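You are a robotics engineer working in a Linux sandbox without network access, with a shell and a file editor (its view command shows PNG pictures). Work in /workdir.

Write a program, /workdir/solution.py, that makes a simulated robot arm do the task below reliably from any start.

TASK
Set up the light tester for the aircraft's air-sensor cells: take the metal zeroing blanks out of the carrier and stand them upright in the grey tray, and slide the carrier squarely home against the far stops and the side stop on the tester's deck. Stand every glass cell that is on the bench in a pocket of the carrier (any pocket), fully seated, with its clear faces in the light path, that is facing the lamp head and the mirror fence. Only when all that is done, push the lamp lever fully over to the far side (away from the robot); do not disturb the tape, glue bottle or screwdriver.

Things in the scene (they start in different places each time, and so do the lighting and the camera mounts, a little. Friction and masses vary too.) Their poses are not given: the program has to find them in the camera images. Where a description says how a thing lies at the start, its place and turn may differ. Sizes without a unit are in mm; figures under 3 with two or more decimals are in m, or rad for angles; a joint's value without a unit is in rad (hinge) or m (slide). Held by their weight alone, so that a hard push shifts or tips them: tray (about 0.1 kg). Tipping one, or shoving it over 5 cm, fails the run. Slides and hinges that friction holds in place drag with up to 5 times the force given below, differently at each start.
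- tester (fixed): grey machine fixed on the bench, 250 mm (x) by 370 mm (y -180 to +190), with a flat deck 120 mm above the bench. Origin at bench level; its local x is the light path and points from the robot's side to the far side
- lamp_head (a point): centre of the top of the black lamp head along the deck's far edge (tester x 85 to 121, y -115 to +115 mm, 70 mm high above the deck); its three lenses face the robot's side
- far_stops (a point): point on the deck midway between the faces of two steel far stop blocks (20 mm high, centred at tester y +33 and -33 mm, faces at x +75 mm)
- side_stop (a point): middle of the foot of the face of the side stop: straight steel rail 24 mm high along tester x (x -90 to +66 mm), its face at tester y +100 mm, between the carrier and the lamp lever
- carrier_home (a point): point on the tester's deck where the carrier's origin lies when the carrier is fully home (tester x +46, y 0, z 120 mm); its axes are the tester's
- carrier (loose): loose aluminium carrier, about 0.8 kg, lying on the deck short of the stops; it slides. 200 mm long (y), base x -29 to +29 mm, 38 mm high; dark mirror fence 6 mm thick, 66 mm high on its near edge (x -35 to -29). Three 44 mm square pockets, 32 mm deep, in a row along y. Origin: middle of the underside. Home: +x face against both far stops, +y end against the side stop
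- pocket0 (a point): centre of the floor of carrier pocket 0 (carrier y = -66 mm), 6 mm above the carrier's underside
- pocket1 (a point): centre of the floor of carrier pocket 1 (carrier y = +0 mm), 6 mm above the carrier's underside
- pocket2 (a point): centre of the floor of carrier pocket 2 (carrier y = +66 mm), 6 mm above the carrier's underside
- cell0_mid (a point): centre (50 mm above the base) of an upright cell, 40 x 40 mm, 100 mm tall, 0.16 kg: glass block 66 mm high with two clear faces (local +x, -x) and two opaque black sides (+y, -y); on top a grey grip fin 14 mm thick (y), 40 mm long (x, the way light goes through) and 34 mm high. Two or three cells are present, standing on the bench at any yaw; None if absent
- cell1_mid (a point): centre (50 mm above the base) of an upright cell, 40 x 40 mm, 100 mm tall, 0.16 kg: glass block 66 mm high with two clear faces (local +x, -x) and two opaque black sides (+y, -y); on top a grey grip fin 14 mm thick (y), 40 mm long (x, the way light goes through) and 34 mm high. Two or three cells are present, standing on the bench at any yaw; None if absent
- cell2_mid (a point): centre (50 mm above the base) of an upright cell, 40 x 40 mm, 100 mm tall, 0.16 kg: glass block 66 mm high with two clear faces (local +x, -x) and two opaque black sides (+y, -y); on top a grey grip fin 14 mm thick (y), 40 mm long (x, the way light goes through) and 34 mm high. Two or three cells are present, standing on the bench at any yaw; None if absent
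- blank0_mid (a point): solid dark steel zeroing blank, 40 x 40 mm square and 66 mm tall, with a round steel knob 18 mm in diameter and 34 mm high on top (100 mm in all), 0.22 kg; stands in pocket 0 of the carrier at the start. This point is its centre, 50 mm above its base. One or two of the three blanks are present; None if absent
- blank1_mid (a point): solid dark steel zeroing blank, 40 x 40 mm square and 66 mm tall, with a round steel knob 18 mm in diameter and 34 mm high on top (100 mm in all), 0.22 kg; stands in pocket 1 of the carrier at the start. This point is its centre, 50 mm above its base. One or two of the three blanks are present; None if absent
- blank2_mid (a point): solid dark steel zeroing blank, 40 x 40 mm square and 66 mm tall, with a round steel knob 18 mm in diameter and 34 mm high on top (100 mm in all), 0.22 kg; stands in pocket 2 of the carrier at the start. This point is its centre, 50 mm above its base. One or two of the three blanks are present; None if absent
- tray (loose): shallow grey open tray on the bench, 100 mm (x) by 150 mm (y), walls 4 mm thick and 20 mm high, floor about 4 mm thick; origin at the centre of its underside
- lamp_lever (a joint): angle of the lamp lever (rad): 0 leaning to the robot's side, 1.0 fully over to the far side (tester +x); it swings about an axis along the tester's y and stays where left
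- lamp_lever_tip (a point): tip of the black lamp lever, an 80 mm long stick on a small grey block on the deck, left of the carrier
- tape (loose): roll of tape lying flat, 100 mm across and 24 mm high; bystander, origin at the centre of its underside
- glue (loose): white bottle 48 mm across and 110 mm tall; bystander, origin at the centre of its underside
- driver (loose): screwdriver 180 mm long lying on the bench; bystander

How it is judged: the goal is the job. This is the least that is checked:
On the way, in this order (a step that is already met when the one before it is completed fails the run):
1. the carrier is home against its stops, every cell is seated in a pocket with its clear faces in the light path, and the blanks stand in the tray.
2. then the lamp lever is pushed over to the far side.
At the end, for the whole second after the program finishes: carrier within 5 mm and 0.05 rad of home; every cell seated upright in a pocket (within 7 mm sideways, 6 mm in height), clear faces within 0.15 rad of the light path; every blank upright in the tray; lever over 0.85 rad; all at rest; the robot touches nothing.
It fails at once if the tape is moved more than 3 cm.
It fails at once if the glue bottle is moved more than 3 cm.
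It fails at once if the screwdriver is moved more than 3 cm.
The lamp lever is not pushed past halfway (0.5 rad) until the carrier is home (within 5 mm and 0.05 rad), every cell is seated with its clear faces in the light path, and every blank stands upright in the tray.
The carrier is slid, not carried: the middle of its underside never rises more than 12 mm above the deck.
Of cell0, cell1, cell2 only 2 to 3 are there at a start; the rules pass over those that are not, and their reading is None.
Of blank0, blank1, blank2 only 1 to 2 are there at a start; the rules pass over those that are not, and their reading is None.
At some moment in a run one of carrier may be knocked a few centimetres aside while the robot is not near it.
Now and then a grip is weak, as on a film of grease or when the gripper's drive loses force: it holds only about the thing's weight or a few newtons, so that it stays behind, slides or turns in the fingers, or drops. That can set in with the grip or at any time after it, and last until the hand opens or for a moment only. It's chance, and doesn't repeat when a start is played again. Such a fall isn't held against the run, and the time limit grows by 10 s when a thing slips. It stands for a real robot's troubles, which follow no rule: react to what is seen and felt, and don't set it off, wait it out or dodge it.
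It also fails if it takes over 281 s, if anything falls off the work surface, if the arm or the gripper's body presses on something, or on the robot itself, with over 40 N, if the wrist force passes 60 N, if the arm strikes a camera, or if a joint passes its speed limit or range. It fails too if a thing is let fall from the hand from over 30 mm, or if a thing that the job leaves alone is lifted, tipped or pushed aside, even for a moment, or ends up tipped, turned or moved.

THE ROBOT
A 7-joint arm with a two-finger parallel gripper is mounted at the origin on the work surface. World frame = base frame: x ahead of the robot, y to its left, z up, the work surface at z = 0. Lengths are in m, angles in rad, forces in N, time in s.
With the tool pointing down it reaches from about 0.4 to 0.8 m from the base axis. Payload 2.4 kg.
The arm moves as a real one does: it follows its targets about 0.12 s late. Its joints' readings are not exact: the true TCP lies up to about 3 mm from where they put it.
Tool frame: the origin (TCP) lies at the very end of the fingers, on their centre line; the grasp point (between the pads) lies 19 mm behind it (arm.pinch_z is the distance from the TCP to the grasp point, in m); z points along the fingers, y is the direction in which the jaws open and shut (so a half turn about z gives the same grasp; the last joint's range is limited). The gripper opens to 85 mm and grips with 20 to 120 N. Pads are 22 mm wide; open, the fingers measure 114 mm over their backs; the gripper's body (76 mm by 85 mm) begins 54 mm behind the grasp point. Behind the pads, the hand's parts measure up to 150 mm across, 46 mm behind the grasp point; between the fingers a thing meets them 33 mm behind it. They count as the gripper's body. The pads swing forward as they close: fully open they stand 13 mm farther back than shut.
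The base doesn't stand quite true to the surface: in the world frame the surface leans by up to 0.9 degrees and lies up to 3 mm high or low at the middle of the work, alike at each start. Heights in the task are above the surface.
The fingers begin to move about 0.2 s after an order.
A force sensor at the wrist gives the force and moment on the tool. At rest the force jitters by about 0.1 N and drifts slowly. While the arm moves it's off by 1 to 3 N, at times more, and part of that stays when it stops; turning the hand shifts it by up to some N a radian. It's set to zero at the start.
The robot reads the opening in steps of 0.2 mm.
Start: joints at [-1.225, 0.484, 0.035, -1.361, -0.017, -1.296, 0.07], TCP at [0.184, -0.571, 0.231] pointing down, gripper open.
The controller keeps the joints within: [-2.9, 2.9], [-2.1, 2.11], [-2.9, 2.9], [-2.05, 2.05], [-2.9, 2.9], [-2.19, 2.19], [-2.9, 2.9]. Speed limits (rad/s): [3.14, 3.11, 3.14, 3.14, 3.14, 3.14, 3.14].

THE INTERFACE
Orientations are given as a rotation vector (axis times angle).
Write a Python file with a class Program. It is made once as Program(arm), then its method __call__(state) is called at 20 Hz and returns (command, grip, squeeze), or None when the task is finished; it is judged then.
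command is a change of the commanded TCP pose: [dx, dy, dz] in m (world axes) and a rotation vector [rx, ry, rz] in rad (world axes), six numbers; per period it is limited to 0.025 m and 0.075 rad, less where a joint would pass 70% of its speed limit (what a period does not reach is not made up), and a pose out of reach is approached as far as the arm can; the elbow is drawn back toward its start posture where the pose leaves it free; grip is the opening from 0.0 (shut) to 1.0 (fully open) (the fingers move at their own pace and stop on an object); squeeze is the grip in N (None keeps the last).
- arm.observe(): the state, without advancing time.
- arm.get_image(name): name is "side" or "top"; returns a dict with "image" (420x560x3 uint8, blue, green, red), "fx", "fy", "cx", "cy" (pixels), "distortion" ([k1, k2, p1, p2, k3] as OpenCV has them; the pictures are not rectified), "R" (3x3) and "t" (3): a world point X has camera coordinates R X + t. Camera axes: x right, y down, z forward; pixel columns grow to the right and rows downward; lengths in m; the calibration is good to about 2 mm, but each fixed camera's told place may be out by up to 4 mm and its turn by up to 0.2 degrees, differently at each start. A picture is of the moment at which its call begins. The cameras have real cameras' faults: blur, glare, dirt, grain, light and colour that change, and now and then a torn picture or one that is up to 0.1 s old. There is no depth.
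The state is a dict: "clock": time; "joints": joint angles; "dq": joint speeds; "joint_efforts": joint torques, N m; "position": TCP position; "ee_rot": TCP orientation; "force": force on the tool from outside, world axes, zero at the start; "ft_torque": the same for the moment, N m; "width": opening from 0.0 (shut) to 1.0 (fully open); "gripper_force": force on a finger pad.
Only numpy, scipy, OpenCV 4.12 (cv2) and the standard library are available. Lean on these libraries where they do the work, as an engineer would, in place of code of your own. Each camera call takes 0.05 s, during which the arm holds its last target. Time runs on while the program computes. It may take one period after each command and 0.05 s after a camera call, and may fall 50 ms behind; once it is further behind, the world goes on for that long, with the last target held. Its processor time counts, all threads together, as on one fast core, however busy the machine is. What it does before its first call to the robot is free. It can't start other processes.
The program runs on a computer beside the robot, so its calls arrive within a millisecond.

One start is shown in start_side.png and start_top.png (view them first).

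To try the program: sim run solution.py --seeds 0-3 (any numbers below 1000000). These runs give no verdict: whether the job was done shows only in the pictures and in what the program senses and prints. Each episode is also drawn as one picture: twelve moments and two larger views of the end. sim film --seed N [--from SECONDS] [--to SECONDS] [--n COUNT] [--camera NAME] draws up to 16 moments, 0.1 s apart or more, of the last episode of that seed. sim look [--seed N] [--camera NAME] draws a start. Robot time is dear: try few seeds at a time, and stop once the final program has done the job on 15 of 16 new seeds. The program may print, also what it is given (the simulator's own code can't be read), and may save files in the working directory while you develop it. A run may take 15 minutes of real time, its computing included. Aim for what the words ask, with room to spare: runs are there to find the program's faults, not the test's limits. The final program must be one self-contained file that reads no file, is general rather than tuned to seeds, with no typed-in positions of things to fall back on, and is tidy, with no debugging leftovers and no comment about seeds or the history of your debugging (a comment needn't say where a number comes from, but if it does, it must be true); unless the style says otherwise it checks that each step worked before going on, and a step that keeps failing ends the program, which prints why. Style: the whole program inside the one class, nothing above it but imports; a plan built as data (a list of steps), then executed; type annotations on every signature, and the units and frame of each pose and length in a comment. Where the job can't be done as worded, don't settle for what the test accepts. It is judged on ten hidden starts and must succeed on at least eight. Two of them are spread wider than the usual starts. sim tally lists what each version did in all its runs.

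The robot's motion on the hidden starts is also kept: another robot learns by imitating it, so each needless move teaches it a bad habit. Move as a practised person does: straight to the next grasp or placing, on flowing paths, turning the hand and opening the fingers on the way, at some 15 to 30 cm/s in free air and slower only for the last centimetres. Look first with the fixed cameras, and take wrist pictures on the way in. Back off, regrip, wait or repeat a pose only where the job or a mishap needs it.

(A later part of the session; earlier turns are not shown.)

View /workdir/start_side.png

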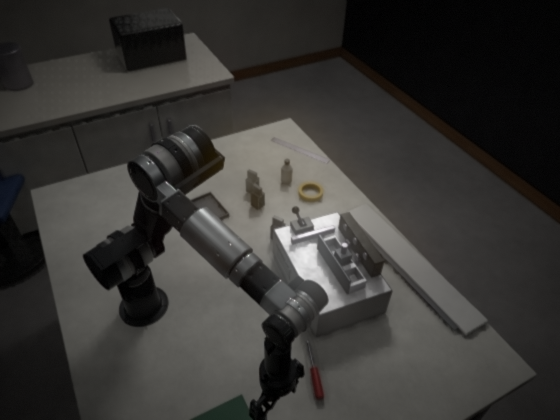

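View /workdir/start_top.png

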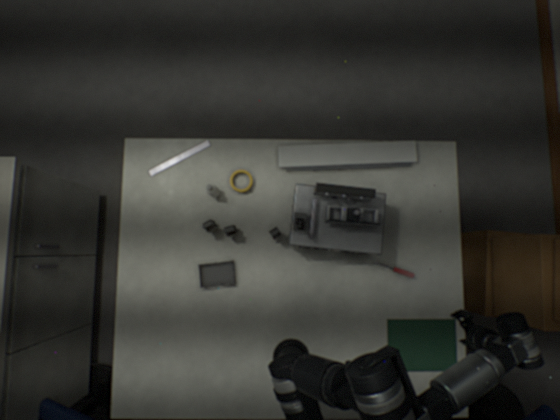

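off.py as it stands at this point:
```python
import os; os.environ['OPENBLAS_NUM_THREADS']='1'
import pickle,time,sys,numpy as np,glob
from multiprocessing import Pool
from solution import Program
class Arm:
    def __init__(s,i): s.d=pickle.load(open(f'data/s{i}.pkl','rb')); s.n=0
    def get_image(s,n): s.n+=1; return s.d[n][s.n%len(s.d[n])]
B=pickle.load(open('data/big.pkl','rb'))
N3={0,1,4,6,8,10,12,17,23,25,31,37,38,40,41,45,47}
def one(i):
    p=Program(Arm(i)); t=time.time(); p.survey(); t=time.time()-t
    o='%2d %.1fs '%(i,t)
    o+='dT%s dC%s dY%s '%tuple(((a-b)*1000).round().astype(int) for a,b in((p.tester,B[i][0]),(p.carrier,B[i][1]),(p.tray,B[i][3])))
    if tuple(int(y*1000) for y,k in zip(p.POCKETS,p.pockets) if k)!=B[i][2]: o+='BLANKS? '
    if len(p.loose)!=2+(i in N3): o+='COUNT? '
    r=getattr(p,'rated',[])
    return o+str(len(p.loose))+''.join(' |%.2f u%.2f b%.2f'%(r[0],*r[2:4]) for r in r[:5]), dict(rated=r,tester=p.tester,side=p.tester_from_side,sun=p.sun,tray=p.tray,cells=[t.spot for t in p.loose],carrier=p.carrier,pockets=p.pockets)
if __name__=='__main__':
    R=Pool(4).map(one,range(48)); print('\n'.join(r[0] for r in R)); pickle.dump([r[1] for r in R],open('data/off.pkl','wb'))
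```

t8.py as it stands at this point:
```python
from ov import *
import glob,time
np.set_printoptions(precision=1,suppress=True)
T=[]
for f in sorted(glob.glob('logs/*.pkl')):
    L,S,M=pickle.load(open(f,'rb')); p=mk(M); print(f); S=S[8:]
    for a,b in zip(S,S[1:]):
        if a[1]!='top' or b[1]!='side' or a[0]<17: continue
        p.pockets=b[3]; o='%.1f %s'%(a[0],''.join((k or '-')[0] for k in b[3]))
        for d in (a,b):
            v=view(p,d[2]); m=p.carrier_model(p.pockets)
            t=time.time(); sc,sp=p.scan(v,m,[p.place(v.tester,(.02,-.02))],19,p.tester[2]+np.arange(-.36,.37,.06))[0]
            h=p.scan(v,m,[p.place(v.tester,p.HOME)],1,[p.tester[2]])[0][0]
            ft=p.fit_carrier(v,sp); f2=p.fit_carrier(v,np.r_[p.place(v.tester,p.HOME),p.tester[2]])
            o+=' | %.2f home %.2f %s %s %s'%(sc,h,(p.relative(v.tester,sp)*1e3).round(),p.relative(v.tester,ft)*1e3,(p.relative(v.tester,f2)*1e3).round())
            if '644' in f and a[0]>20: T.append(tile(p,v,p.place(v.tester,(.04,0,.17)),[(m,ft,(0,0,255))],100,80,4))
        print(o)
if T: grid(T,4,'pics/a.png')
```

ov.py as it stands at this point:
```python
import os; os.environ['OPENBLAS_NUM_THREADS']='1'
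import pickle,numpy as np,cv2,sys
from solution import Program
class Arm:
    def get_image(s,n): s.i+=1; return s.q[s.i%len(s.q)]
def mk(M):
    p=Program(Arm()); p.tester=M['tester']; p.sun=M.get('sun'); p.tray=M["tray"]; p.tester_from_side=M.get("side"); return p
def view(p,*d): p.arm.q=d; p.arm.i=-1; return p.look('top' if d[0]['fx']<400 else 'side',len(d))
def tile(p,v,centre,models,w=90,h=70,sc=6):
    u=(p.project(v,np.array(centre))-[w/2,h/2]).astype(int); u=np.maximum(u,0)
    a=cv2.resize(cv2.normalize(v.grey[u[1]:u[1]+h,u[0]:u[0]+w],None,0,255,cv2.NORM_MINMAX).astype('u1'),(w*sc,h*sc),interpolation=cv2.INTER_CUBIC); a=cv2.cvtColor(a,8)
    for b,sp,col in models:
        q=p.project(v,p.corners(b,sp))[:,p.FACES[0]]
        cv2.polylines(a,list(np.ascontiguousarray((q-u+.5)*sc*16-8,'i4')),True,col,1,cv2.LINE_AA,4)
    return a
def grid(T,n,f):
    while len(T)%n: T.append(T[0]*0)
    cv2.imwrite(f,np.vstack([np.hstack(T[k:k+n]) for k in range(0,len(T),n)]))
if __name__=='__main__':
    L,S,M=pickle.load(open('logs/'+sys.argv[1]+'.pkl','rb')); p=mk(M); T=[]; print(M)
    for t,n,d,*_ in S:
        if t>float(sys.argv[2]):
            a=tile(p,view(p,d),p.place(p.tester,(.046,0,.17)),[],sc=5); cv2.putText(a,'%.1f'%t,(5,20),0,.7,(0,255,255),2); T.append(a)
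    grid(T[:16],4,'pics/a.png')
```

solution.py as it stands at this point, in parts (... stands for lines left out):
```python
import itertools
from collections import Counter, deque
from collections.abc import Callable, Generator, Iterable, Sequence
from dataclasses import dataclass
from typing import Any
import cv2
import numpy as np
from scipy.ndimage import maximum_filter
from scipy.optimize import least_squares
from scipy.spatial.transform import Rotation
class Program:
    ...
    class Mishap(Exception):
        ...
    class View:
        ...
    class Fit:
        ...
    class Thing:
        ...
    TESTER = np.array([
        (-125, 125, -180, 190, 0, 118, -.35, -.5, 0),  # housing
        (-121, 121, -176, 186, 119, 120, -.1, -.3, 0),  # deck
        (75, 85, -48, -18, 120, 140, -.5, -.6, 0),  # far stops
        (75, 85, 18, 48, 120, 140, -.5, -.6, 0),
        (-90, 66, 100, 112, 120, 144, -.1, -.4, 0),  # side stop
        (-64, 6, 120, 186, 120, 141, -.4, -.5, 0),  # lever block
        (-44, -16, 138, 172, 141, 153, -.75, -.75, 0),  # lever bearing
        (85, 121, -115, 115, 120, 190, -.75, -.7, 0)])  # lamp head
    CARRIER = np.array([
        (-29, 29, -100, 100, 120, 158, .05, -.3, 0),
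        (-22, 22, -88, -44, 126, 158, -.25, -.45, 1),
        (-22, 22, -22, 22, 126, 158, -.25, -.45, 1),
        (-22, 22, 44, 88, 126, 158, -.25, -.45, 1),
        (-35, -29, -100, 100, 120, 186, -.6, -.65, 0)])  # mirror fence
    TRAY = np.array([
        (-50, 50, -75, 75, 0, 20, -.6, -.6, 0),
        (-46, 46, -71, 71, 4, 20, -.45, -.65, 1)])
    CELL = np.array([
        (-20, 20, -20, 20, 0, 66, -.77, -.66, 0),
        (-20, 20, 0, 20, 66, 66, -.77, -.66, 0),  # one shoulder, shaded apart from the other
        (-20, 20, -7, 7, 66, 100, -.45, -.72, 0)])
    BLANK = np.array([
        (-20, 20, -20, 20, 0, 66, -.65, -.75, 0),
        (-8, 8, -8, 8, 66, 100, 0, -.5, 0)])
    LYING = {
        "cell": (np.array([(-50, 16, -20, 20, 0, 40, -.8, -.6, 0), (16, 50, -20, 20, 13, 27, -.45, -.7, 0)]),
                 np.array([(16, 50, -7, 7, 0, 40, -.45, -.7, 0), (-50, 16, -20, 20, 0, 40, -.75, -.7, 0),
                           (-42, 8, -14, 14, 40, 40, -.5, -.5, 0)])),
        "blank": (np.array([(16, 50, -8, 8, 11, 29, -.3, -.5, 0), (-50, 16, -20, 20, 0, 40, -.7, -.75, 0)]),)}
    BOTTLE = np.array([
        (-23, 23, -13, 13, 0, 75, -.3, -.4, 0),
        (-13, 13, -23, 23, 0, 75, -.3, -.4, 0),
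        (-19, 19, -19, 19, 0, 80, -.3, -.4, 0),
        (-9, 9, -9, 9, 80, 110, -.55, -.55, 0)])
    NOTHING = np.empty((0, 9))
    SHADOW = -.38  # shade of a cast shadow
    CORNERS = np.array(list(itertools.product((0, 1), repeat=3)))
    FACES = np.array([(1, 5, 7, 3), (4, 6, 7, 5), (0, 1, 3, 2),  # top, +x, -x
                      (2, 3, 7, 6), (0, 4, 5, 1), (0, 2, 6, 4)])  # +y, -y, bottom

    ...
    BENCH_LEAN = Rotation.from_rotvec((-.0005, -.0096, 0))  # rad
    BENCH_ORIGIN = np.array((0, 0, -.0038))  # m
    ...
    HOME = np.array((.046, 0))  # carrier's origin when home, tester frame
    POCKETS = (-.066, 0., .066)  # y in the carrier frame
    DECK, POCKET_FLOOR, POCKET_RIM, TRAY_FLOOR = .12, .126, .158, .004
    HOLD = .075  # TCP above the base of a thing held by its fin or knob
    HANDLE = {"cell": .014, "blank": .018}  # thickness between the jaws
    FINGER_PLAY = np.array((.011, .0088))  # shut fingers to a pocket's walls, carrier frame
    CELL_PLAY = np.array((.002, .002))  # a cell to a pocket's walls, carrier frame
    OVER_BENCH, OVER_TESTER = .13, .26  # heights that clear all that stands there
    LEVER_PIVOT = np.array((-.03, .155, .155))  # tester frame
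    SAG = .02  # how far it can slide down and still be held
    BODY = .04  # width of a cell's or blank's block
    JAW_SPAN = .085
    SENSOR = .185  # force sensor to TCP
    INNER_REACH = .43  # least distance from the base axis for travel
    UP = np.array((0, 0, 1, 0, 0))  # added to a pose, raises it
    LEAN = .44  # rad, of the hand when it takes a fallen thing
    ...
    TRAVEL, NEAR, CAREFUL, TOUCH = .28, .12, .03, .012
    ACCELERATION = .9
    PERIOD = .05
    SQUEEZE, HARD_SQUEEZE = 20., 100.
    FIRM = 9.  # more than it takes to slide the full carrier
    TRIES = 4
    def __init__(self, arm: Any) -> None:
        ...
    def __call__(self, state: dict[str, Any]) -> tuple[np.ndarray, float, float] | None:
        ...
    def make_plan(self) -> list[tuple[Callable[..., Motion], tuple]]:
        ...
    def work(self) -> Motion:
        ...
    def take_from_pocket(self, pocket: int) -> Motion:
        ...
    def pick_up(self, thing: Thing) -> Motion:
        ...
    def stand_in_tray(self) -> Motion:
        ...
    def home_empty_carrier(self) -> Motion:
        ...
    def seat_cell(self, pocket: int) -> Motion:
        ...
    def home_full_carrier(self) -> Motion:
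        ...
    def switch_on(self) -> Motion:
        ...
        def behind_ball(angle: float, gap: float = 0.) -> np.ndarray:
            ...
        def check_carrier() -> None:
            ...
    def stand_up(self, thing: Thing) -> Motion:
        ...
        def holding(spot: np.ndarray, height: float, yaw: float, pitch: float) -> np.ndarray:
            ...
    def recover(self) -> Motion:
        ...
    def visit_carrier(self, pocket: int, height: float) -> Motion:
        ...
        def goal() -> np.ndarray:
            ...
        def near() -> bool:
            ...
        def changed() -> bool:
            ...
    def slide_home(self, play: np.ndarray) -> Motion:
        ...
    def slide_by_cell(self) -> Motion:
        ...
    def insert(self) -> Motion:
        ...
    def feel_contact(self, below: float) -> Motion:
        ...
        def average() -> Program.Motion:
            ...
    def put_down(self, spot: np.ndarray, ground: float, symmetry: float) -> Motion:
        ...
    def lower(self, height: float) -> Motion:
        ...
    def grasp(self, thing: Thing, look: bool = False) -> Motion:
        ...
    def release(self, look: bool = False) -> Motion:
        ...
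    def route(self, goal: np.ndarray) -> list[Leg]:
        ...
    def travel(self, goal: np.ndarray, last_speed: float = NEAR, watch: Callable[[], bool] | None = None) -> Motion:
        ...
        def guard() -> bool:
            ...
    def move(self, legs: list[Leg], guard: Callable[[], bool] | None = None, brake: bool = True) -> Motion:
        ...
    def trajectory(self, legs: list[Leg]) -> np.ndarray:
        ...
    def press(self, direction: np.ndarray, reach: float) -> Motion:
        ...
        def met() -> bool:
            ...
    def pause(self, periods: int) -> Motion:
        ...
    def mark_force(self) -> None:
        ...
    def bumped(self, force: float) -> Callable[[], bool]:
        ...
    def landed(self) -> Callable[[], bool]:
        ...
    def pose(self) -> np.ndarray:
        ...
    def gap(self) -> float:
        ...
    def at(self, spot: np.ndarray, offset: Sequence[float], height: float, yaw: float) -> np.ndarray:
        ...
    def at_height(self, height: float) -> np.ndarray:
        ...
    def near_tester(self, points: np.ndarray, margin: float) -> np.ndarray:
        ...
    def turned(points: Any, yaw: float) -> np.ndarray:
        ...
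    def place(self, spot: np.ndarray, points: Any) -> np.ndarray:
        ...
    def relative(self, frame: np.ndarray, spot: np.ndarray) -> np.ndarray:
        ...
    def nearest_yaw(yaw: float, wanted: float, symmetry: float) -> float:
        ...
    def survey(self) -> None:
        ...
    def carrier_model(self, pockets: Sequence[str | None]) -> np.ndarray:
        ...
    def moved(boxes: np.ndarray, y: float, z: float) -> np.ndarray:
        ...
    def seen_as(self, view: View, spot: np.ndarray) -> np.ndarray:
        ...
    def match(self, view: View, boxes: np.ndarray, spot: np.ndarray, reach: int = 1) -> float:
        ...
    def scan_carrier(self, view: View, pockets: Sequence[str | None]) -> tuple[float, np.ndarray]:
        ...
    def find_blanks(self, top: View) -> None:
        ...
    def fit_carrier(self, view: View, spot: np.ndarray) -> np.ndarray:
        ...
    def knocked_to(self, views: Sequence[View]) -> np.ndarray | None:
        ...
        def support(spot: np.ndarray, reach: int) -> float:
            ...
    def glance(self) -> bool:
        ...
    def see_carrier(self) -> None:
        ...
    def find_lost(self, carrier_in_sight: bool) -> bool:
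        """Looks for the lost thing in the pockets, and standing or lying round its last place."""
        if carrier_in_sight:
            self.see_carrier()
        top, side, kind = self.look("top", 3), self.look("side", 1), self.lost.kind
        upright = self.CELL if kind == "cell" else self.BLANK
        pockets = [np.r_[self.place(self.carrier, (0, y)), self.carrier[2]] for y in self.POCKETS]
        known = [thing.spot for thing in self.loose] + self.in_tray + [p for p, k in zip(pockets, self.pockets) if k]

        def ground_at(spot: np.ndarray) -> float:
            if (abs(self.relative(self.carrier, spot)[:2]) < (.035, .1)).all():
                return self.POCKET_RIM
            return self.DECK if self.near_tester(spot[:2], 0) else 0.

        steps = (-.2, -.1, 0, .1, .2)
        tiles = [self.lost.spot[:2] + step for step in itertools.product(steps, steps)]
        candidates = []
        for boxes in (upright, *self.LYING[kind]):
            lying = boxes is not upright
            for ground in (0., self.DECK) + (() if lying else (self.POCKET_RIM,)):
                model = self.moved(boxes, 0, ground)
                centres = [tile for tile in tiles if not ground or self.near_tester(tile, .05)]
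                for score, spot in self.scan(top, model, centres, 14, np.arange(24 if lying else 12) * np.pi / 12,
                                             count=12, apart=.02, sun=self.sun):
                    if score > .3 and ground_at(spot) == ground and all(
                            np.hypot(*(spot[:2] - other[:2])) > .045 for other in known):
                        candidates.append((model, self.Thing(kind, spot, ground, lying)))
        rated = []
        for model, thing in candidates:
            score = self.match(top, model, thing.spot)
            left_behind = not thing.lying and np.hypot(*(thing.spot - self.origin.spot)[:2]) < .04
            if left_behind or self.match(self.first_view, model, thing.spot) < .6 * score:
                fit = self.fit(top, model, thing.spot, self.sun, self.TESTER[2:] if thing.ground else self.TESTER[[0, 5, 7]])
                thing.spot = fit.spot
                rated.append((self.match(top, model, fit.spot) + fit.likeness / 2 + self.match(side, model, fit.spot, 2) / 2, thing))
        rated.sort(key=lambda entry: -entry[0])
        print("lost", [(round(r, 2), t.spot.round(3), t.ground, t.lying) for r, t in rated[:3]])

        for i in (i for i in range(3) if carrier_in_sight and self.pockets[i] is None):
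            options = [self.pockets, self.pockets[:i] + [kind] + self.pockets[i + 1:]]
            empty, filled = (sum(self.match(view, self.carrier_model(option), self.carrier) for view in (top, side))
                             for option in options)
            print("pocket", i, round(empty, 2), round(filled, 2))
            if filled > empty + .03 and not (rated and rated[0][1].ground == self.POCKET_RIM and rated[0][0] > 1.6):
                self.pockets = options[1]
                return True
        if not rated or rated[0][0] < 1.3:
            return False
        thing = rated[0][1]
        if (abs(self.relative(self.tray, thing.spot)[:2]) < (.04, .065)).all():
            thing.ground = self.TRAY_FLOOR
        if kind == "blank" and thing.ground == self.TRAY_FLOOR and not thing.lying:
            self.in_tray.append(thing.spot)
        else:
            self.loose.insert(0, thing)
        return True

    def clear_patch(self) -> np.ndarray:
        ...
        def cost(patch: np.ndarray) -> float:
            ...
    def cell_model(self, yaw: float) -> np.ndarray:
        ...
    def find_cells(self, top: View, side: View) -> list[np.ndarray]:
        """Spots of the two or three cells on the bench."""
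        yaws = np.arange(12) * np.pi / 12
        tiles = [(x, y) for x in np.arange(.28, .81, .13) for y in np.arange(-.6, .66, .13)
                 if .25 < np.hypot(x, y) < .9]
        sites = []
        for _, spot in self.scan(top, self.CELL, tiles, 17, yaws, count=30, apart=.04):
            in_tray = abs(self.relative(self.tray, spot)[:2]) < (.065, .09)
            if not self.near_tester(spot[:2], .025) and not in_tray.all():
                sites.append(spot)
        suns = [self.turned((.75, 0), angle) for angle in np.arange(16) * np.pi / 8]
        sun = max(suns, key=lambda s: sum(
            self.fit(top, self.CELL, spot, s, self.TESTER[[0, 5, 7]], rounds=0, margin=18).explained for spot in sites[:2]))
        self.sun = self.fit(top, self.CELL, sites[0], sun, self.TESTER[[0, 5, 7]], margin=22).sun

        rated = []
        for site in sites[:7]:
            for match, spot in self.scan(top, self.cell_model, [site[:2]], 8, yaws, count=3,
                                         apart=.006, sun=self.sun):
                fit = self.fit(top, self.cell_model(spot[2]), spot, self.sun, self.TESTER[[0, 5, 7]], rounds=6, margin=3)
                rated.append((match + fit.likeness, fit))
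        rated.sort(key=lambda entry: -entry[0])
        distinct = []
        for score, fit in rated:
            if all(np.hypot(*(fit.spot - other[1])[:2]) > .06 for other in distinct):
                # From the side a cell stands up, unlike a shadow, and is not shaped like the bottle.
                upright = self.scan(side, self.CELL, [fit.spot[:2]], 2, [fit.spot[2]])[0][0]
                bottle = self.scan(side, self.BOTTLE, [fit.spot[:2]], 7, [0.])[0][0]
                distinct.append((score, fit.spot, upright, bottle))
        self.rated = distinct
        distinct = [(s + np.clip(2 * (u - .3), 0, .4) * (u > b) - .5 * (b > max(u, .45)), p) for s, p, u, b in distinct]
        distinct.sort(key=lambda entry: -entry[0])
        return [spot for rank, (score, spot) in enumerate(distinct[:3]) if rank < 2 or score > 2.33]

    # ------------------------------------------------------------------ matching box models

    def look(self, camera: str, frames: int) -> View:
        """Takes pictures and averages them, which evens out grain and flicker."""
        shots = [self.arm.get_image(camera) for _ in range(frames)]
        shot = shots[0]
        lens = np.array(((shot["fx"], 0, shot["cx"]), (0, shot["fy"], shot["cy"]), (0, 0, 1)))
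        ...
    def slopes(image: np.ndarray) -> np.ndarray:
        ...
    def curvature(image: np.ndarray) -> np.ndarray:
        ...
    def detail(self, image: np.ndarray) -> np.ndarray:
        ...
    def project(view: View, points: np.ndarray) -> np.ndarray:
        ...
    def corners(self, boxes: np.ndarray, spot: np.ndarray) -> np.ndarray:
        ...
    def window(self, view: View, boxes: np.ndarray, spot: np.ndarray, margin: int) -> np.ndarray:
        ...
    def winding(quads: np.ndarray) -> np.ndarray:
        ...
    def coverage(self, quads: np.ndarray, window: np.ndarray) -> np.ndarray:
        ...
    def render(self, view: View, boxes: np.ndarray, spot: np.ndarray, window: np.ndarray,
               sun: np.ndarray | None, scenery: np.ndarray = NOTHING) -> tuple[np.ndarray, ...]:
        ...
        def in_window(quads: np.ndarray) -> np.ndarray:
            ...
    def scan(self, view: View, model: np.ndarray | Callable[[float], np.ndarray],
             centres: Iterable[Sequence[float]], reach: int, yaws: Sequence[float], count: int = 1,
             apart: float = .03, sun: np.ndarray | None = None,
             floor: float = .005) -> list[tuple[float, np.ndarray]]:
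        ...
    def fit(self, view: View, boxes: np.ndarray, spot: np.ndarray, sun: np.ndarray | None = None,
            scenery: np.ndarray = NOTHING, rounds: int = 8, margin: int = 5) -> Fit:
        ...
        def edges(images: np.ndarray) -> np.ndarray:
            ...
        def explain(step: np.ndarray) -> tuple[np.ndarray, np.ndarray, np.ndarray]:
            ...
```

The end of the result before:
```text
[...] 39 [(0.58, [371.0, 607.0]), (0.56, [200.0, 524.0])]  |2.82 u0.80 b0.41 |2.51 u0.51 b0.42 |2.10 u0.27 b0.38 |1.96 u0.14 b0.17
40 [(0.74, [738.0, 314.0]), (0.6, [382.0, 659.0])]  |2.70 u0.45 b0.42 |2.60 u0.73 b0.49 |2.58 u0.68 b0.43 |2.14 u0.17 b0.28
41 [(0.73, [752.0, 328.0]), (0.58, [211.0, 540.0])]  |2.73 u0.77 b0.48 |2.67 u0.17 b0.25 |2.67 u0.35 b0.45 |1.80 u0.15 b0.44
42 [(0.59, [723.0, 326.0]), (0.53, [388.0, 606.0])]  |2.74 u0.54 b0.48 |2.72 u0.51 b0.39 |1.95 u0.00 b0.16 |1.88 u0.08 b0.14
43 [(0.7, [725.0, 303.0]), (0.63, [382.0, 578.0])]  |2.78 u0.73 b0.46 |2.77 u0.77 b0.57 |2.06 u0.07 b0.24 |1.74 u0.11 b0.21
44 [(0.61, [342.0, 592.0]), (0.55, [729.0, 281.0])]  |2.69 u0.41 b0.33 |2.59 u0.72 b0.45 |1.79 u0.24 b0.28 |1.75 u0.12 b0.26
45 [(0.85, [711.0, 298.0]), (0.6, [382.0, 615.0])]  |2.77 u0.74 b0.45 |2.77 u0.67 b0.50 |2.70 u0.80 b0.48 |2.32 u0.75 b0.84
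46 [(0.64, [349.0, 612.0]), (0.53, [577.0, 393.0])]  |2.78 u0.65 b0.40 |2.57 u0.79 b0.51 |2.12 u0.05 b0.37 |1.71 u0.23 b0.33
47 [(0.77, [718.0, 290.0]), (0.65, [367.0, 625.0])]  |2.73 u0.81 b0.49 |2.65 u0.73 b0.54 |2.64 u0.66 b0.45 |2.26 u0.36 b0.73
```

```bash
cd /workdir && python3 - <<'E'
exec(open('ed.py').read())
between('    BOTTLE = np.array([','    NOTHING =','''    BOTTLE = np.array([
        (-a * radius, a * radius, -b * radius, b * radius, *rest, 0)
        for radius, *rest in ((20, 0, 76, -.26, -.36), (12, 76, 95, -.12, -.35), (8, 96, 115, -.31, -.67))
        for a, b in ((.95, .45), (.45, .95), (.77, .77))])  # three boxes make a round part
''')
between('        rated.sort(key=lambda entry: -entry[0])\n        distinct = []','    # ------------------------------------------------------------------ matching','''        cells: list[tuple[float, np.ndarray]] = []
        for score, spot in sorted(rated, key=lambda entry: -entry[0]):
            if all(np.hypot(*(spot - other)[:2]) > .06 for _, other in cells):
                # From the side a cell stands up, unlike a shadow, and is not shaped like the bottle.
                upright = self.scan(side, self.CELL, [spot[:2]], 2, [spot[2]])[0][0]
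                bottle = self.scan(side, self.BOTTLE, [spot[:2]], 7, [0.])[0][0]
                if upright > bottle:
                    score += np.clip(2 * (upright - .3), 0, .4)
                elif bottle > .55 and score < 2.45:
                    score -= .5
                cells.append((score, spot))
        cells.sort(key=lambda entry: -entry[0])
        if len(cells) < 2 or cells[1][0] < 1.9:
            raise self.Mishap("fewer than two cells are to be seen")
        return [spot for rank, (score, spot) in enumerate(cells[:3]) if rank < 2 or score > 2.33]

''')
rep('rated.append((match + fit.likeness, fit))','rated.append((match + fit.likeness, fit.spot))')
rep('''        suns = [self.turned''','''        if not sites:
            raise self.Mishap("no cell is to be seen")
        suns = [self.turned''')
save()
E
python3 off.py | grep '?'; python3 t8.py
```

```text
logs/22851_146.pkl
17.4 --- | 0.61 home 0.00 [  -6.  -41. -120.] [  -8.5  -41.3 -133.9] [43. -8. 35.] | 0.36 home 0.01 [  -9.  -47. -120.] [  -3.   -40.7 -132.6] [ 48.  -2. -12.]
27.2 --- | 0.55 home 0.56 [50.  1.  0.] [46.6  2.3 -3.7] [47.  2. -4.] | 0.47 home 0.49 [49. -1.  0.] [53.6  2.9  1.2] [54.  3.  1.]
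37.4 --c | 0.45 home 0.42 [ 49.   1. -60.] [ 46.9   1.8 -11.3] [ 47.   2. -12.] | 0.47 home 0.48 [47. -4.  0.] [53.4  2.6  4.7] [53.  3.  5.]
46.9 -cc | 0.43 home 0.25 [ 52. -26.   0.] [ 54.3 -19.9  -6.1] [47.  1. -8.] | 0.45 home 0.45 [47. -4.  0.] [53.3  2.7 -1.2] [53.  3. -2.]
50.0 -cc | 0.44 home 0.38 [ 52. -26.   0.] [ 53.9 -20.7  -5.4] [47.  1. -8.] | 0.44 home 0.44 [47. -4.  0.] [53.3  3.   2.3] [53.  3. -2.]
logs/22851_157.pkl
19.7 --- | 0.59 home 0.63 [49.  1.  0.] [49.4 -1.3 -4.3] [49. -1. -4.] | 0.46 home 0.49 [49. -1.  0.] [50.6  9.2  3.7] [51. 10.  3.]
29.1 --c | 0.54 home 0.56 [48.  0.  0.] [49.6 -1.2 -5.8] [50. -1. -5.] | 0.41 home 0.42 [48. -1.  0.] [50.7 10.9  4.2] [51. 13.  1.]
37.8 -cc | 0.47 home 0.48 [48.  0.  0.] [49.7 -1.1 -3.8] [50. -1. -3.] | 0.34 home 0.36 [47. -5.  0.] [50.5  7.9  7.2] [51. 13.  1.]
40.9 -cc | 0.47 home 0.46 [48.  0.  0.] [49.4 -1.   1.4] [49. -1.  2.] | 0.36 home 0.38 [47. -5.  0.] [50.6  8.7  6.3] [51. 14. -0.]
logs/22851_596.pkl
26.5 --- | 0.49 home 0.45 [48.  3.  0.] [46.7  0.9  3.8] [47.  1.  3.] | 0.65 home 0.66 [48.  1.  0.] [53.4 -2.  -1. ] [53. -2. -1.]
37.0 c-- | 0.38 home 0.31 [ 40.   1. -60.] [ 43.    0.5 -43.4] [47.  0. 25.] | 0.58 home 0.60 [46. -3.  0.] [53.3 -3.7 16.4] [53. -4. 16.]
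47.5 c-c | 0.41 home 0.30 [36.  1.  0.] [37.9 -0.  -6.3] [47. -0. 16.] | 0.56 home 0.60 [49. -4.  0.] [53.6 -4.5  8.1] [54. -4.  8.]
56.1 ccc | 0.51 home 0.24 [36.  1.  0.] [38.  -0.1 -8. ] [48. -1.  9.] | 0.41 home 0.44 [46. -3.  0.] [53.4 -3.5  3.8] [53. -4.  3.]
59.3 ccc | 0.48 home 0.25 [36.  1.  0.] [37.9 -0.  -4.6] [48. -0. 10.] | 0.41 home 0.45 [46. -3.  0.] [53.4 -3.6  2.6] [53. -4.  2.]
logs/22851_713.pkl
20.5 --- | 0.62 home 0.00 [ 20. -16. -60.] [ 19.5 -17.  -72.1] [ 36.  -3. -63.] | 0.63 home 0.00 [ 19. -15. -60.] [ 15.4 -13.3 -78.3] [40. -0. 59.]
30.9 --- | 0.50 home 0.52 [46.  0.  0.] [46.5 -0.7 -5.2] [47. -1. -5.] | 0.61 home 0.65 [47.  3.  0.] [43.7  2.7 -9.8] [ 44.   3. -10.]
42.5 c-- | 0.48 home 0.47 [50.  0. 60.] [47.7 -1.  16.7] [48. -1. 16.] | 0.47 home 0.48 [45. -1.  0.] [44.2  2.2  2.4] [44.  2.  2.]
54.5 c-c | 0.47 home 0.45 [54.  0.  0.] [48.8 -0.9  0.6] [49. -1.  1.] | 0.40 home 0.42 [45. -1.  0.] [44.6  2.  -6.8] [45.  2. -7.]
63.5 ccc | 0.53 home 0.35 [54.  0.  0.] [50.8 -0.2 -7.6] [50. -0. -3.] | 0.33 home 0.33 [46. -5.  0.] [44.8  2.8 -6.6] [45.  3. -7.]
66.6 ccc | 0.42 home 0.26 [54.  0.  0.] [50.8 -0.5 -8.7] [51. -1. -7.] | 0.33 home 0.34 [46. -5.  0.] [44.8  2.8 -6.8] [45.  3. -7.]
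logs/22893_857.pkl
17.3 --- | 0.57 home 0.02 [ 18. -40. -60.] [ 17.1 -43.2 -42.6] [45. -5. -5.] | 0.48 home 0.13 [ 16. -47.   0.] [ 21.6 -35.4 -26.4] [45.  0. -7.]
26.7 --- | 0.53 home 0.55 [45.  1.  0.] [46.7  0.2  7. ] [47.  0.  6.] | 0.41 home 0.47 [45. -2.  0.] [51.8  9.1 11.5] [52.  9. 12.]
36.2 --c | 0.47 home 0.49 [49.  1.  0.] [47.7 -0.4  3.4] [48. -0.  4.] | 0.37 home 0.41 [48. -3.  0.] [52.7  9.   8.1] [53. 11.  8.]
46.4 -cc | 0.48 home 0.44 [ 52.   0. -60.] [ 49.2  -1.4 -13.2] [ 49.  -1. -12.] | 0.28 home 0.30 [48. -9.  0.] [53.1 -2.2 -4.1] [53. 12.  9.]
49.4 -cc | 0.48 home 0.43 [ 52.   0. -60.] [ 49.3  -1.4 -12.9] [ 49.  -1. -10.] | 0.28 home 0.30 [48. -9.  0.] [53.1 -2.2 -3.8] [53. 12. 10.]
logs/22901_640.pkl
20.7 --- | 0.56 home 0.56 [48.  4.  0.] [46.1  1.4 -1.3] [46.  1. -1.] | 0.49 home 0.50 [47. -2.  0.] [45.8  0.1 35.8] [45.  0. 28.]
29.9 --c | 0.43 home 0.38 [ 51.  -1. -60.] [ 46.8   0.7 -10.7] [ 47.   1. -11.] | 0.42 home 0.43 [47. -2.  0.] [45.1  0.9 46.6] [45.  1. 56.]
38.1 -cc | 0.37 home 0.30 [ 51. -25.   0.] [ 54.5 -21.2 -11.9] [ 47.   0. -10.] | 0.39 home 0.40 [47. -7.  0.] [60.   0.5  2.9] [47.  2. 96.]
41.2 -cc | 0.40 home 0.31 [ 51. -25.   0.] [ 55.  -21.4  -7.9] [ 48.  -0. -13.] | 0.37 home 0.38 [47. -7.  0.] [55.  -1.5 13.1] [ 47.   2. 105.]
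logs/22910_965.pkl
18.0 --- | 0.73 home 0.02 [  4. -46. 120.] [  5.2 -47.6 112.3] [42.  0. 51.] | 0.32 home 0.03 [  3. -63. 120.] [  6.8 -62.4 104.8] [45.  7. 95.]
27.5 --- | 0.51 home 0.52 [49.  1.  0.] [46.7  1.9  1.3] [47.  2.  1.] | 0.32 home 0.26 [ 43. -14.   0.] [ 48.3 -21.2 -16.2] [56. -0.  3.]
36.7 --c | 0.49 home 0.47 [ 52.   1. -60.] [ 47.6   1.1 -14.6] [47.  1. -8.] | 0.32 home 0.28 [ 43. -14.   0.] [ 44.5 -18.3 -75.8] [56.  2. 11.]
45.7 -cc | 0.60 home 0.58 [52.  1.  0.] [ 49.8   1.4 -17.9] [ 49.   1. -15.] | 0.32 home 0.30 [46. -6.  0.] [56.7 -0.5 -1.8] [52.  3. 63.]
48.8 -cc | 0.51 home 0.46 [52.  1.  0.] [ 49.7   1.1 -18.7] [ 49.   1. -16.] | 0.34 home 0.32 [46. -6.  0.] [56.5 -1.6 -7.2] [55.  0. 21.]
logs/22917_644.pkl
21.4 --- | 0.40 home 0.42 [49.  1.  0.] [48.   0.2 -1.9] [48.  0. -2.] | 0.35 home 0.36 [ 46. -14.   0.] [ 44.5 -13.8   4. ] [45. -0.  3.]
31.6 c-- | 0.43 home 0.39 [48.  0. 60.] [44.7  0.7  5.6] [45.  1.  6.] | 0.28 home 0.23 [42. -8.  0.] [40.5 -1.8 -1.4] [41. -0. -0.]
43.2 c-c | 0.46 home 0.44 [52.  1.  0.] [46.9  0.3 20.4] [46.  0. 15.] | 0.28 home 0.18 [ 26. -13. 120.] [ 27.4  -7.3 111.9] [42. -1. 10.]
45.7 c-c | 0.27 home 0.19 [ 40.  -1. 240.] [ 37.9   0.1 277.3] [48.  1. 26.] | 0.28 home 0.17 [ 26. -13. 120.] [ 27.1  -7.4 112.6] [42. -2. 11.]
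54.3 ccc | 0.53 home 0.49 [53. -3.  0.] [49.6 -0.3  7.8] [48. -0. 18.] | 0.27 home 0.12 [ 29. -14. 120.] [ 27.3  -8.2 167. ] [43.  1. 13.]
57.4 ccc | 0.54 home 0.49 [53. -3.  0.] [49.3 -0.3  1.6] [48. -0. 16.] | 0.27 home 0.13 [ 29. -14. 120.] [ 28.7  -7.8 156.3] [43.  1. 11.]
```

```bash
cd /workdir && cat > t9.py <<'E'
from ov import *
import glob
D=[]
for f in sorted(glob.glob('logs/22*.pkl')):
    L,S,M=pickle.load(open(f,'rb')); S=S[8:]
    for a,b in zip(S,S[1:]):
        if a[1]!='top' or b[1]!='side' or a[0]<17 or not b[4]: continue
        D.append((f,a[0],M,b[3],a[2],b[2],S))
pickle.dump([d[:6] for d in D],open('data/homed.pkl','wb'))
T=[]
for f,t,M,pk,a,b,_ in D:
    if pk.count('cell')>=2 and t>44 and len(T)<24 and not(T and last==f):
        last=f; p=mk(M)
        for d in(a,b):
            v=view(p,d); sp=np.r_[p.place(v.tester,p.HOME),p.tester[2]]; m=p.carrier_model(pk)
            T.append(tile(p,v,p.place(v.tester,(.04,0,.17)),[],90,80,4))
grid(T,4,'pics/a.png')
E
python3 t9.py
```

View /workdir/pics/a.png

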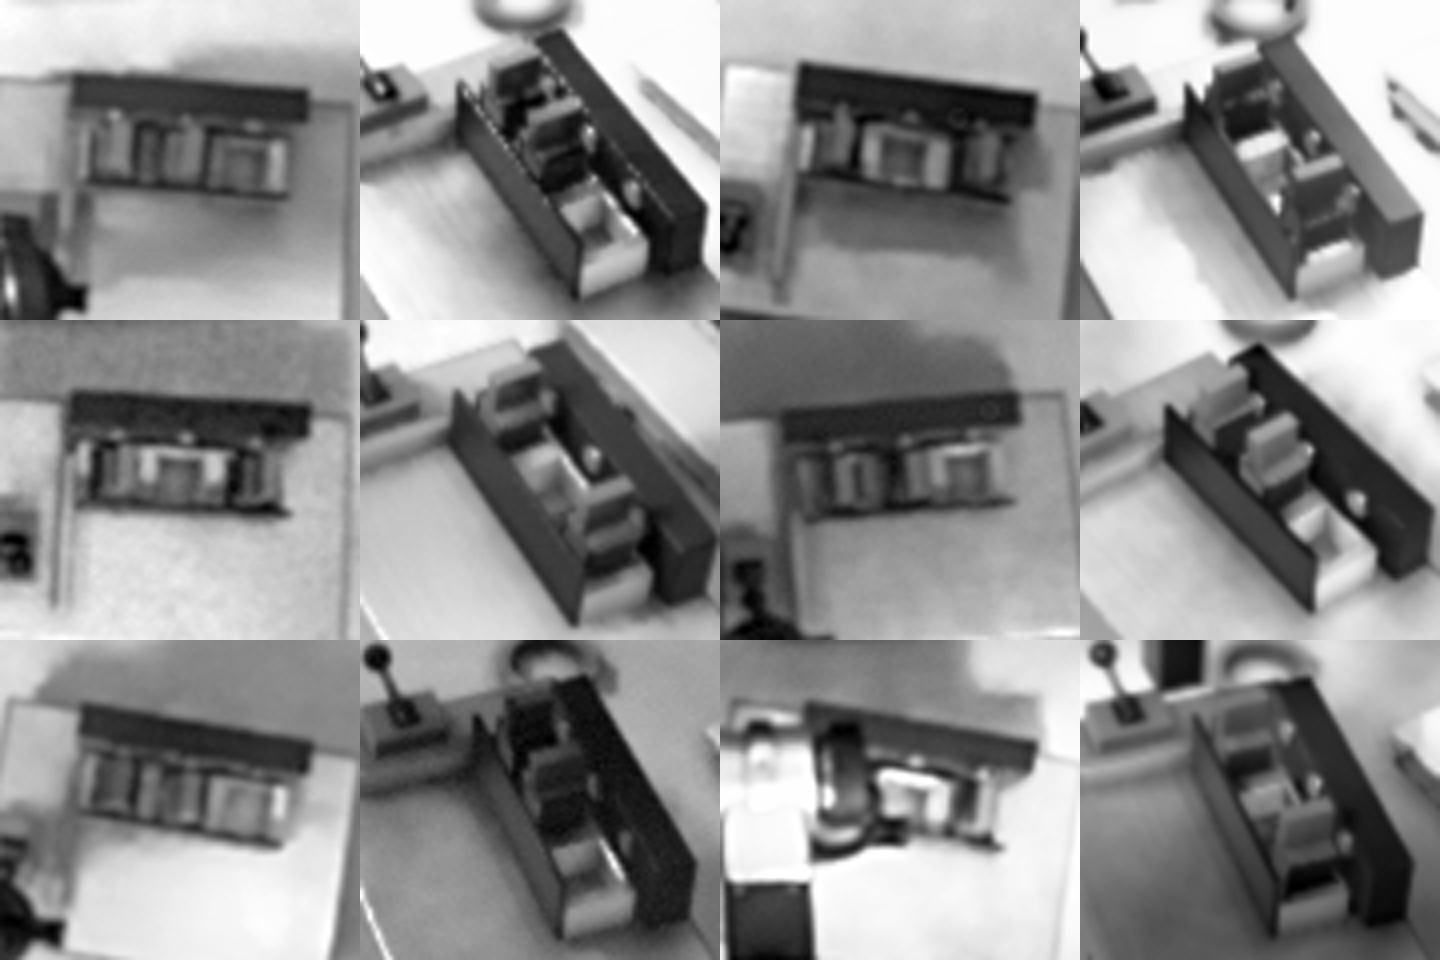

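```bash
cd /workdir && cat > t10.py <<'E'
from ov import *
import time
from multiprocessing import Pool
np.set_printoptions(precision=0,suppress=True,linewidth=220)
D=pickle.load(open('data/homed.pkl','rb'))
def one(e):
    f,t,M,pk,a,b=e
    p=mk(M); p.CELL=p.cell_model(p.tester[2]); p.pockets=pk; m=p.carrier_model(pk); top,side=view(p,a),view(p,b)
    yaws = p.tester[2] + np.arange(-6, 7) * .07
    C=p.scan(top,m,[p.place(p.tester,(.005,-.03))],24,yaws,count=5,apart=.006)
    w=p.window(top,np.array([(-60,125,-190,112,120,200,0,0,0)]),p.tester,0)
    o=[]; t0=time.time()
    for s,sp in C:
        ft=p.fit(top,m,sp,p.sun,p.TESTER[2:],margin=4)
        W=p.window; p.window=lambda *a:w; e=p.fit(top,m,ft.spot,ft.sun,p.TESTER[2:],rounds=0).explained; del p.window
        o.append((e,ft.explained,s,p.match(side,m,ft.spot,2),p.relative(p.tester,ft.spot)*1e3))
    o.sort(key=lambda x:-x[0])
    return f[-7:-4]+' %.0f %s %.2fs'%(t,''.join((k or '-')[0] for k in pk),time.time()-t0)+''.join(' | %.2f %.2f s%.2f m%.2f %s'%x for x in o[:3])
print('\n'.join(Pool(4).map(one,D)))
E
python3 t10.py
```

```text
146 27 --- 0.33s | 0.57 0.63 s0.56 m0.49 [47.  2. -4.] | 0.44 0.43 s0.38 m0.35 [47. 66. -7.] | 0.42 0.39 s0.41 m0.34 [ 47. -61.  -1.]
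146 37 --c 0.35s | 0.52 0.56 s0.45 m0.46 [ 47.   2. -11.] | 0.42 0.36 s0.40 m0.24 [ 47. -58.   5.] | 0.29 0.53 s0.52 m0.00 [-91.  19. -11.]
146 47 -cc 0.37s | 0.43 0.41 s0.35 m0.08 [59. 27. 11.] | 0.43 0.37 s0.39 m0.45 [55. -0. -2.] | 0.42 0.36 s0.40 m0.19 [ 54. -20.  -5.]
146 50 -cc 0.45s | 0.39 0.36 s0.46 m0.44 [ 54.  -0. -14.] | 0.39 0.38 s0.40 m0.33 [ 54. -16.  -8.] | 0.26 0.32 s0.43 m0.00 [-91.  49.  -0.]
157 20 --- 0.25s | 0.59 0.66 s0.58 m0.49 [49. -1. -4.] | 0.19 0.51 s0.62 m0.16 [-98.   4.  -1.] | 0.19 0.52 s0.61 m0.09 [-98.  22.  -3.]
157 29 --c 0.37s | 0.55 0.63 s0.54 m0.45 [50. -1. -6.] | 0.37 0.38 s0.43 m0.21 [49. 28.  6.] | 0.18 0.45 s0.51 m0.08 [-98.  41.  -5.]
157 38 -cc 0.40s | 0.47 0.60 s0.48 m0.37 [50. -1. -2.] | 0.16 0.30 s0.42 m0.07 [-98.  41.  -6.] | 0.16 0.35 s0.49 m0.10 [-98.  17.  -6.]
157 41 -cc 0.45s | 0.45 0.52 s0.47 m0.36 [49. -1.  1.] | 0.13 0.44 s0.49 m0.06 [-98.   2.  -2.] | 0.13 0.04 s0.32 m0.06 [-73. -48.  -4.]
596 26 --- 0.29s | 0.59 0.55 s0.47 m0.66 [47.  1.  3.] | 0.44 0.34 s0.36 m0.47 [ 47. -62.   3.] | 0.38 0.46 s0.56 m0.10 [-92.   3.  22.]
596 37 c-- 0.39s | 0.53 0.44 s0.38 m0.58 [47.  0. 25.] | 0.51 0.36 s0.40 m0.46 [ 43.   0. -38.] | 0.37 0.44 s0.51 m0.05 [-91.  -2.  18.]
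596 48 c-c 0.41s | 0.52 0.42 s0.44 m0.31 [ 45.  -0. -92.] | 0.52 0.30 s0.43 m0.40 [38. -0. -7.] | 0.39 0.44 s0.43 m0.15 [-92.  23.  12.]
596 56 ccc 0.51s | 0.51 0.34 s0.53 m0.34 [38. -0. -9.] | 0.51 0.38 s0.39 m0.43 [49. -0.  4.] | 0.47 0.28 s0.35 m0.13 [39. 66. 16.]
596 59 ccc 0.41s | 0.48 0.32 s0.39 m0.43 [49. -0.  4.] | 0.48 0.27 s0.51 m0.34 [38. -0. -5.] | 0.42 0.26 s0.41 m0.08 [ 56. -31.  -3.]
713 31 --- 0.23s | 0.55 0.59 s0.47 m0.66 [47. -1. -5.] | 0.26 0.41 s0.54 m0.09 [-91.  54.  10.] | 0.26 0.53 s0.54 m0.17 [-91.  -1.   6.]
713 43 c-- 0.28s | 0.54 0.57 s0.44 m0.46 [48. -1. 17.] | 0.23 0.49 s0.47 m0.14 [-91.  -1.   3.] | 0.22 0.37 s0.46 m0.05 [-91.  30.   7.]
713 54 c-c 0.38s | 0.52 0.52 s0.44 m0.43 [49. -1.  0.] | 0.30 0.26 s0.29 m0.04 [  51. -120.   19.] | 0.22 0.47 s0.40 m0.12 [-91.  -1.   5.]
713 63 ccc 0.46s | 0.44 0.49 s0.51 m0.35 [51. -0. -7.] | 0.39 0.41 s0.26 m0.29 [51. 21.  6.] | 0.36 0.41 s0.26 m0.30 [38.  0.  2.]
713 67 ccc 0.44s | 0.31 0.36 s0.39 m0.36 [51. -1. -8.] | 0.25 0.32 s0.33 m0.17 [ 51. -67.  -9.] | 0.17 0.24 s0.44 m0.09 [-91.  -1.   3.]
857 27 --- 0.30s | 0.52 0.57 s0.58 m0.48 [47.  0.  7.] | 0.32 0.40 s0.41 m0.28 [ 47. -63.  -1.] | 0.14 0.31 s0.42 m0.05 [ -94. -118.    1.]
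857 36 --c 0.36s | 0.44 0.45 s0.45 m0.40 [48. -0.  1.] | 0.34 0.37 s0.38 m0.16 [ 48. -63.  16.] | 0.18 0.38 s0.35 m0.09 [-94. -86.  -3.]
857 46 -cc 0.43s | 0.41 0.41 s0.48 m0.33 [ 49.  -1. -12.] | 0.27 0.23 s0.32 m0.22 [  38.   -0. -204.] | 0.27 0.23 s0.31 m0.09 [ 48. -65. -32.]
857 49 -cc 0.44s | 0.33 0.43 s0.48 m0.32 [ 49.  -1. -12.] | 0.22 0.25 s0.31 m0.09 [ 48. -65. -37.] | 0.21 0.21 s0.32 m0.22 [  37.   -1. -207.]
640 21 --- 0.31s | 0.48 0.61 s0.57 m0.50 [46.  1. -1.] | 0.36 0.40 s0.45 m0.37 [ 47. -63.  13.] | 0.33 0.32 s0.39 m0.35 [ 47. -28.   8.]
640 30 --c 0.37s | 0.37 0.46 s0.44 m0.40 [ 48.   1. -22.] | 0.18 0.43 s0.45 m0.12 [-94. -86. -11.] | 0.18 0.48 s0.51 m0.02 [-93. -62.  -8.]
640 38 -cc 0.42s | 0.34 0.44 s0.36 m0.40 [ 47.   0. -11.] | 0.27 0.31 s0.37 m0.21 [ 54. -21. -12.] | 0.26 0.31 s0.35 m0.15 [ 55.  25. -12.]
640 41 -cc 0.39s | 0.26 0.32 s0.39 m0.20 [ 55. -21.  -6.] | 0.26 0.32 s0.39 m0.38 [ 51.  -0. -16.] | 0.16 0.43 s0.42 m0.08 [-96. -87.   2.]
965 28 --- 0.30s | 0.48 0.55 s0.48 m0.30 [47.  2.  1.] | 0.21 0.50 s0.65 m0.15 [-90. -30.  -9.] | 0.21 0.49 s0.63 m0.26 [-89. -11.  -6.]
965 37 --c 0.34s | 0.40 0.46 s0.51 m0.30 [ 47.   1. -12.] | 0.18 0.44 s0.51 m0.13 [-89.  35.   1.] | 0.18 0.51 s0.52 m0.13 [-89. -33.  -7.]
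965 46 -cc 0.45s | 0.40 0.52 s0.62 m0.33 [ 50.   1. -17.] | 0.30 0.38 s0.40 m0.08 [ 49.  28. -11.] | 0.25 0.30 s0.39 m0.11 [50. 67.  8.]
965 49 -cc 0.31s | 0.40 0.48 s0.52 m0.36 [ 50.   1. -18.] | 0.15 0.36 s0.43 m0.16 [-89.  39.  -1.] | 0.14 0.52 s0.47 m0.21 [-89. -30.  -5.]
644 21 --- 0.31s | 0.54 0.53 s0.39 m0.37 [48.  0. -2.] | 0.30 0.34 s0.45 m0.23 [-93.   4. -15.] | 0.30 0.31 s0.40 m0.11 [-93.  37. -10.]
644 32 c-- 0.38s | 0.43 0.47 s0.43 m0.30 [45.  1.  6.] | 0.18 0.36 s0.44 m0.21 [-93.   4. -14.] | 0.18 0.40 s0.47 m0.26 [-94. -10. -13.]
644 43 c-c 0.50s | 0.44 0.44 s0.45 m0.29 [47.  0. 22.] | 0.42 0.41 s0.39 m0.28 [ 44.   0. -34.] | 0.27 0.25 s0.37 m0.24 [  59.   -1. -101.]
644 46 c-c 0.39s | 0.20 0.18 s0.27 m0.16 [ 38.   0. 282.] | 0.13 0.12 s0.26 m0.11 [-80.  -2. 188.] | 0.12 0.12 s0.25 m0.08 [-83.  24. 249.]
644 54 ccc 0.59s | 0.42 0.41 s0.53 m0.20 [49. -0.  7.] | 0.35 0.33 s0.31 m0.06 [52. 26. -4.] | 0.32 0.31 s0.43 m0.10 [ 51. -67.  21.]
644 57 ccc 0.57s | 0.40 0.36 s0.54 m0.21 [49. -0.  2.] | 0.33 0.21 s0.32 m0.08 [ 52.  26. -10.] | 0.30 0.31 s0.43 m0.09 [ 51. -67.  20.]
```

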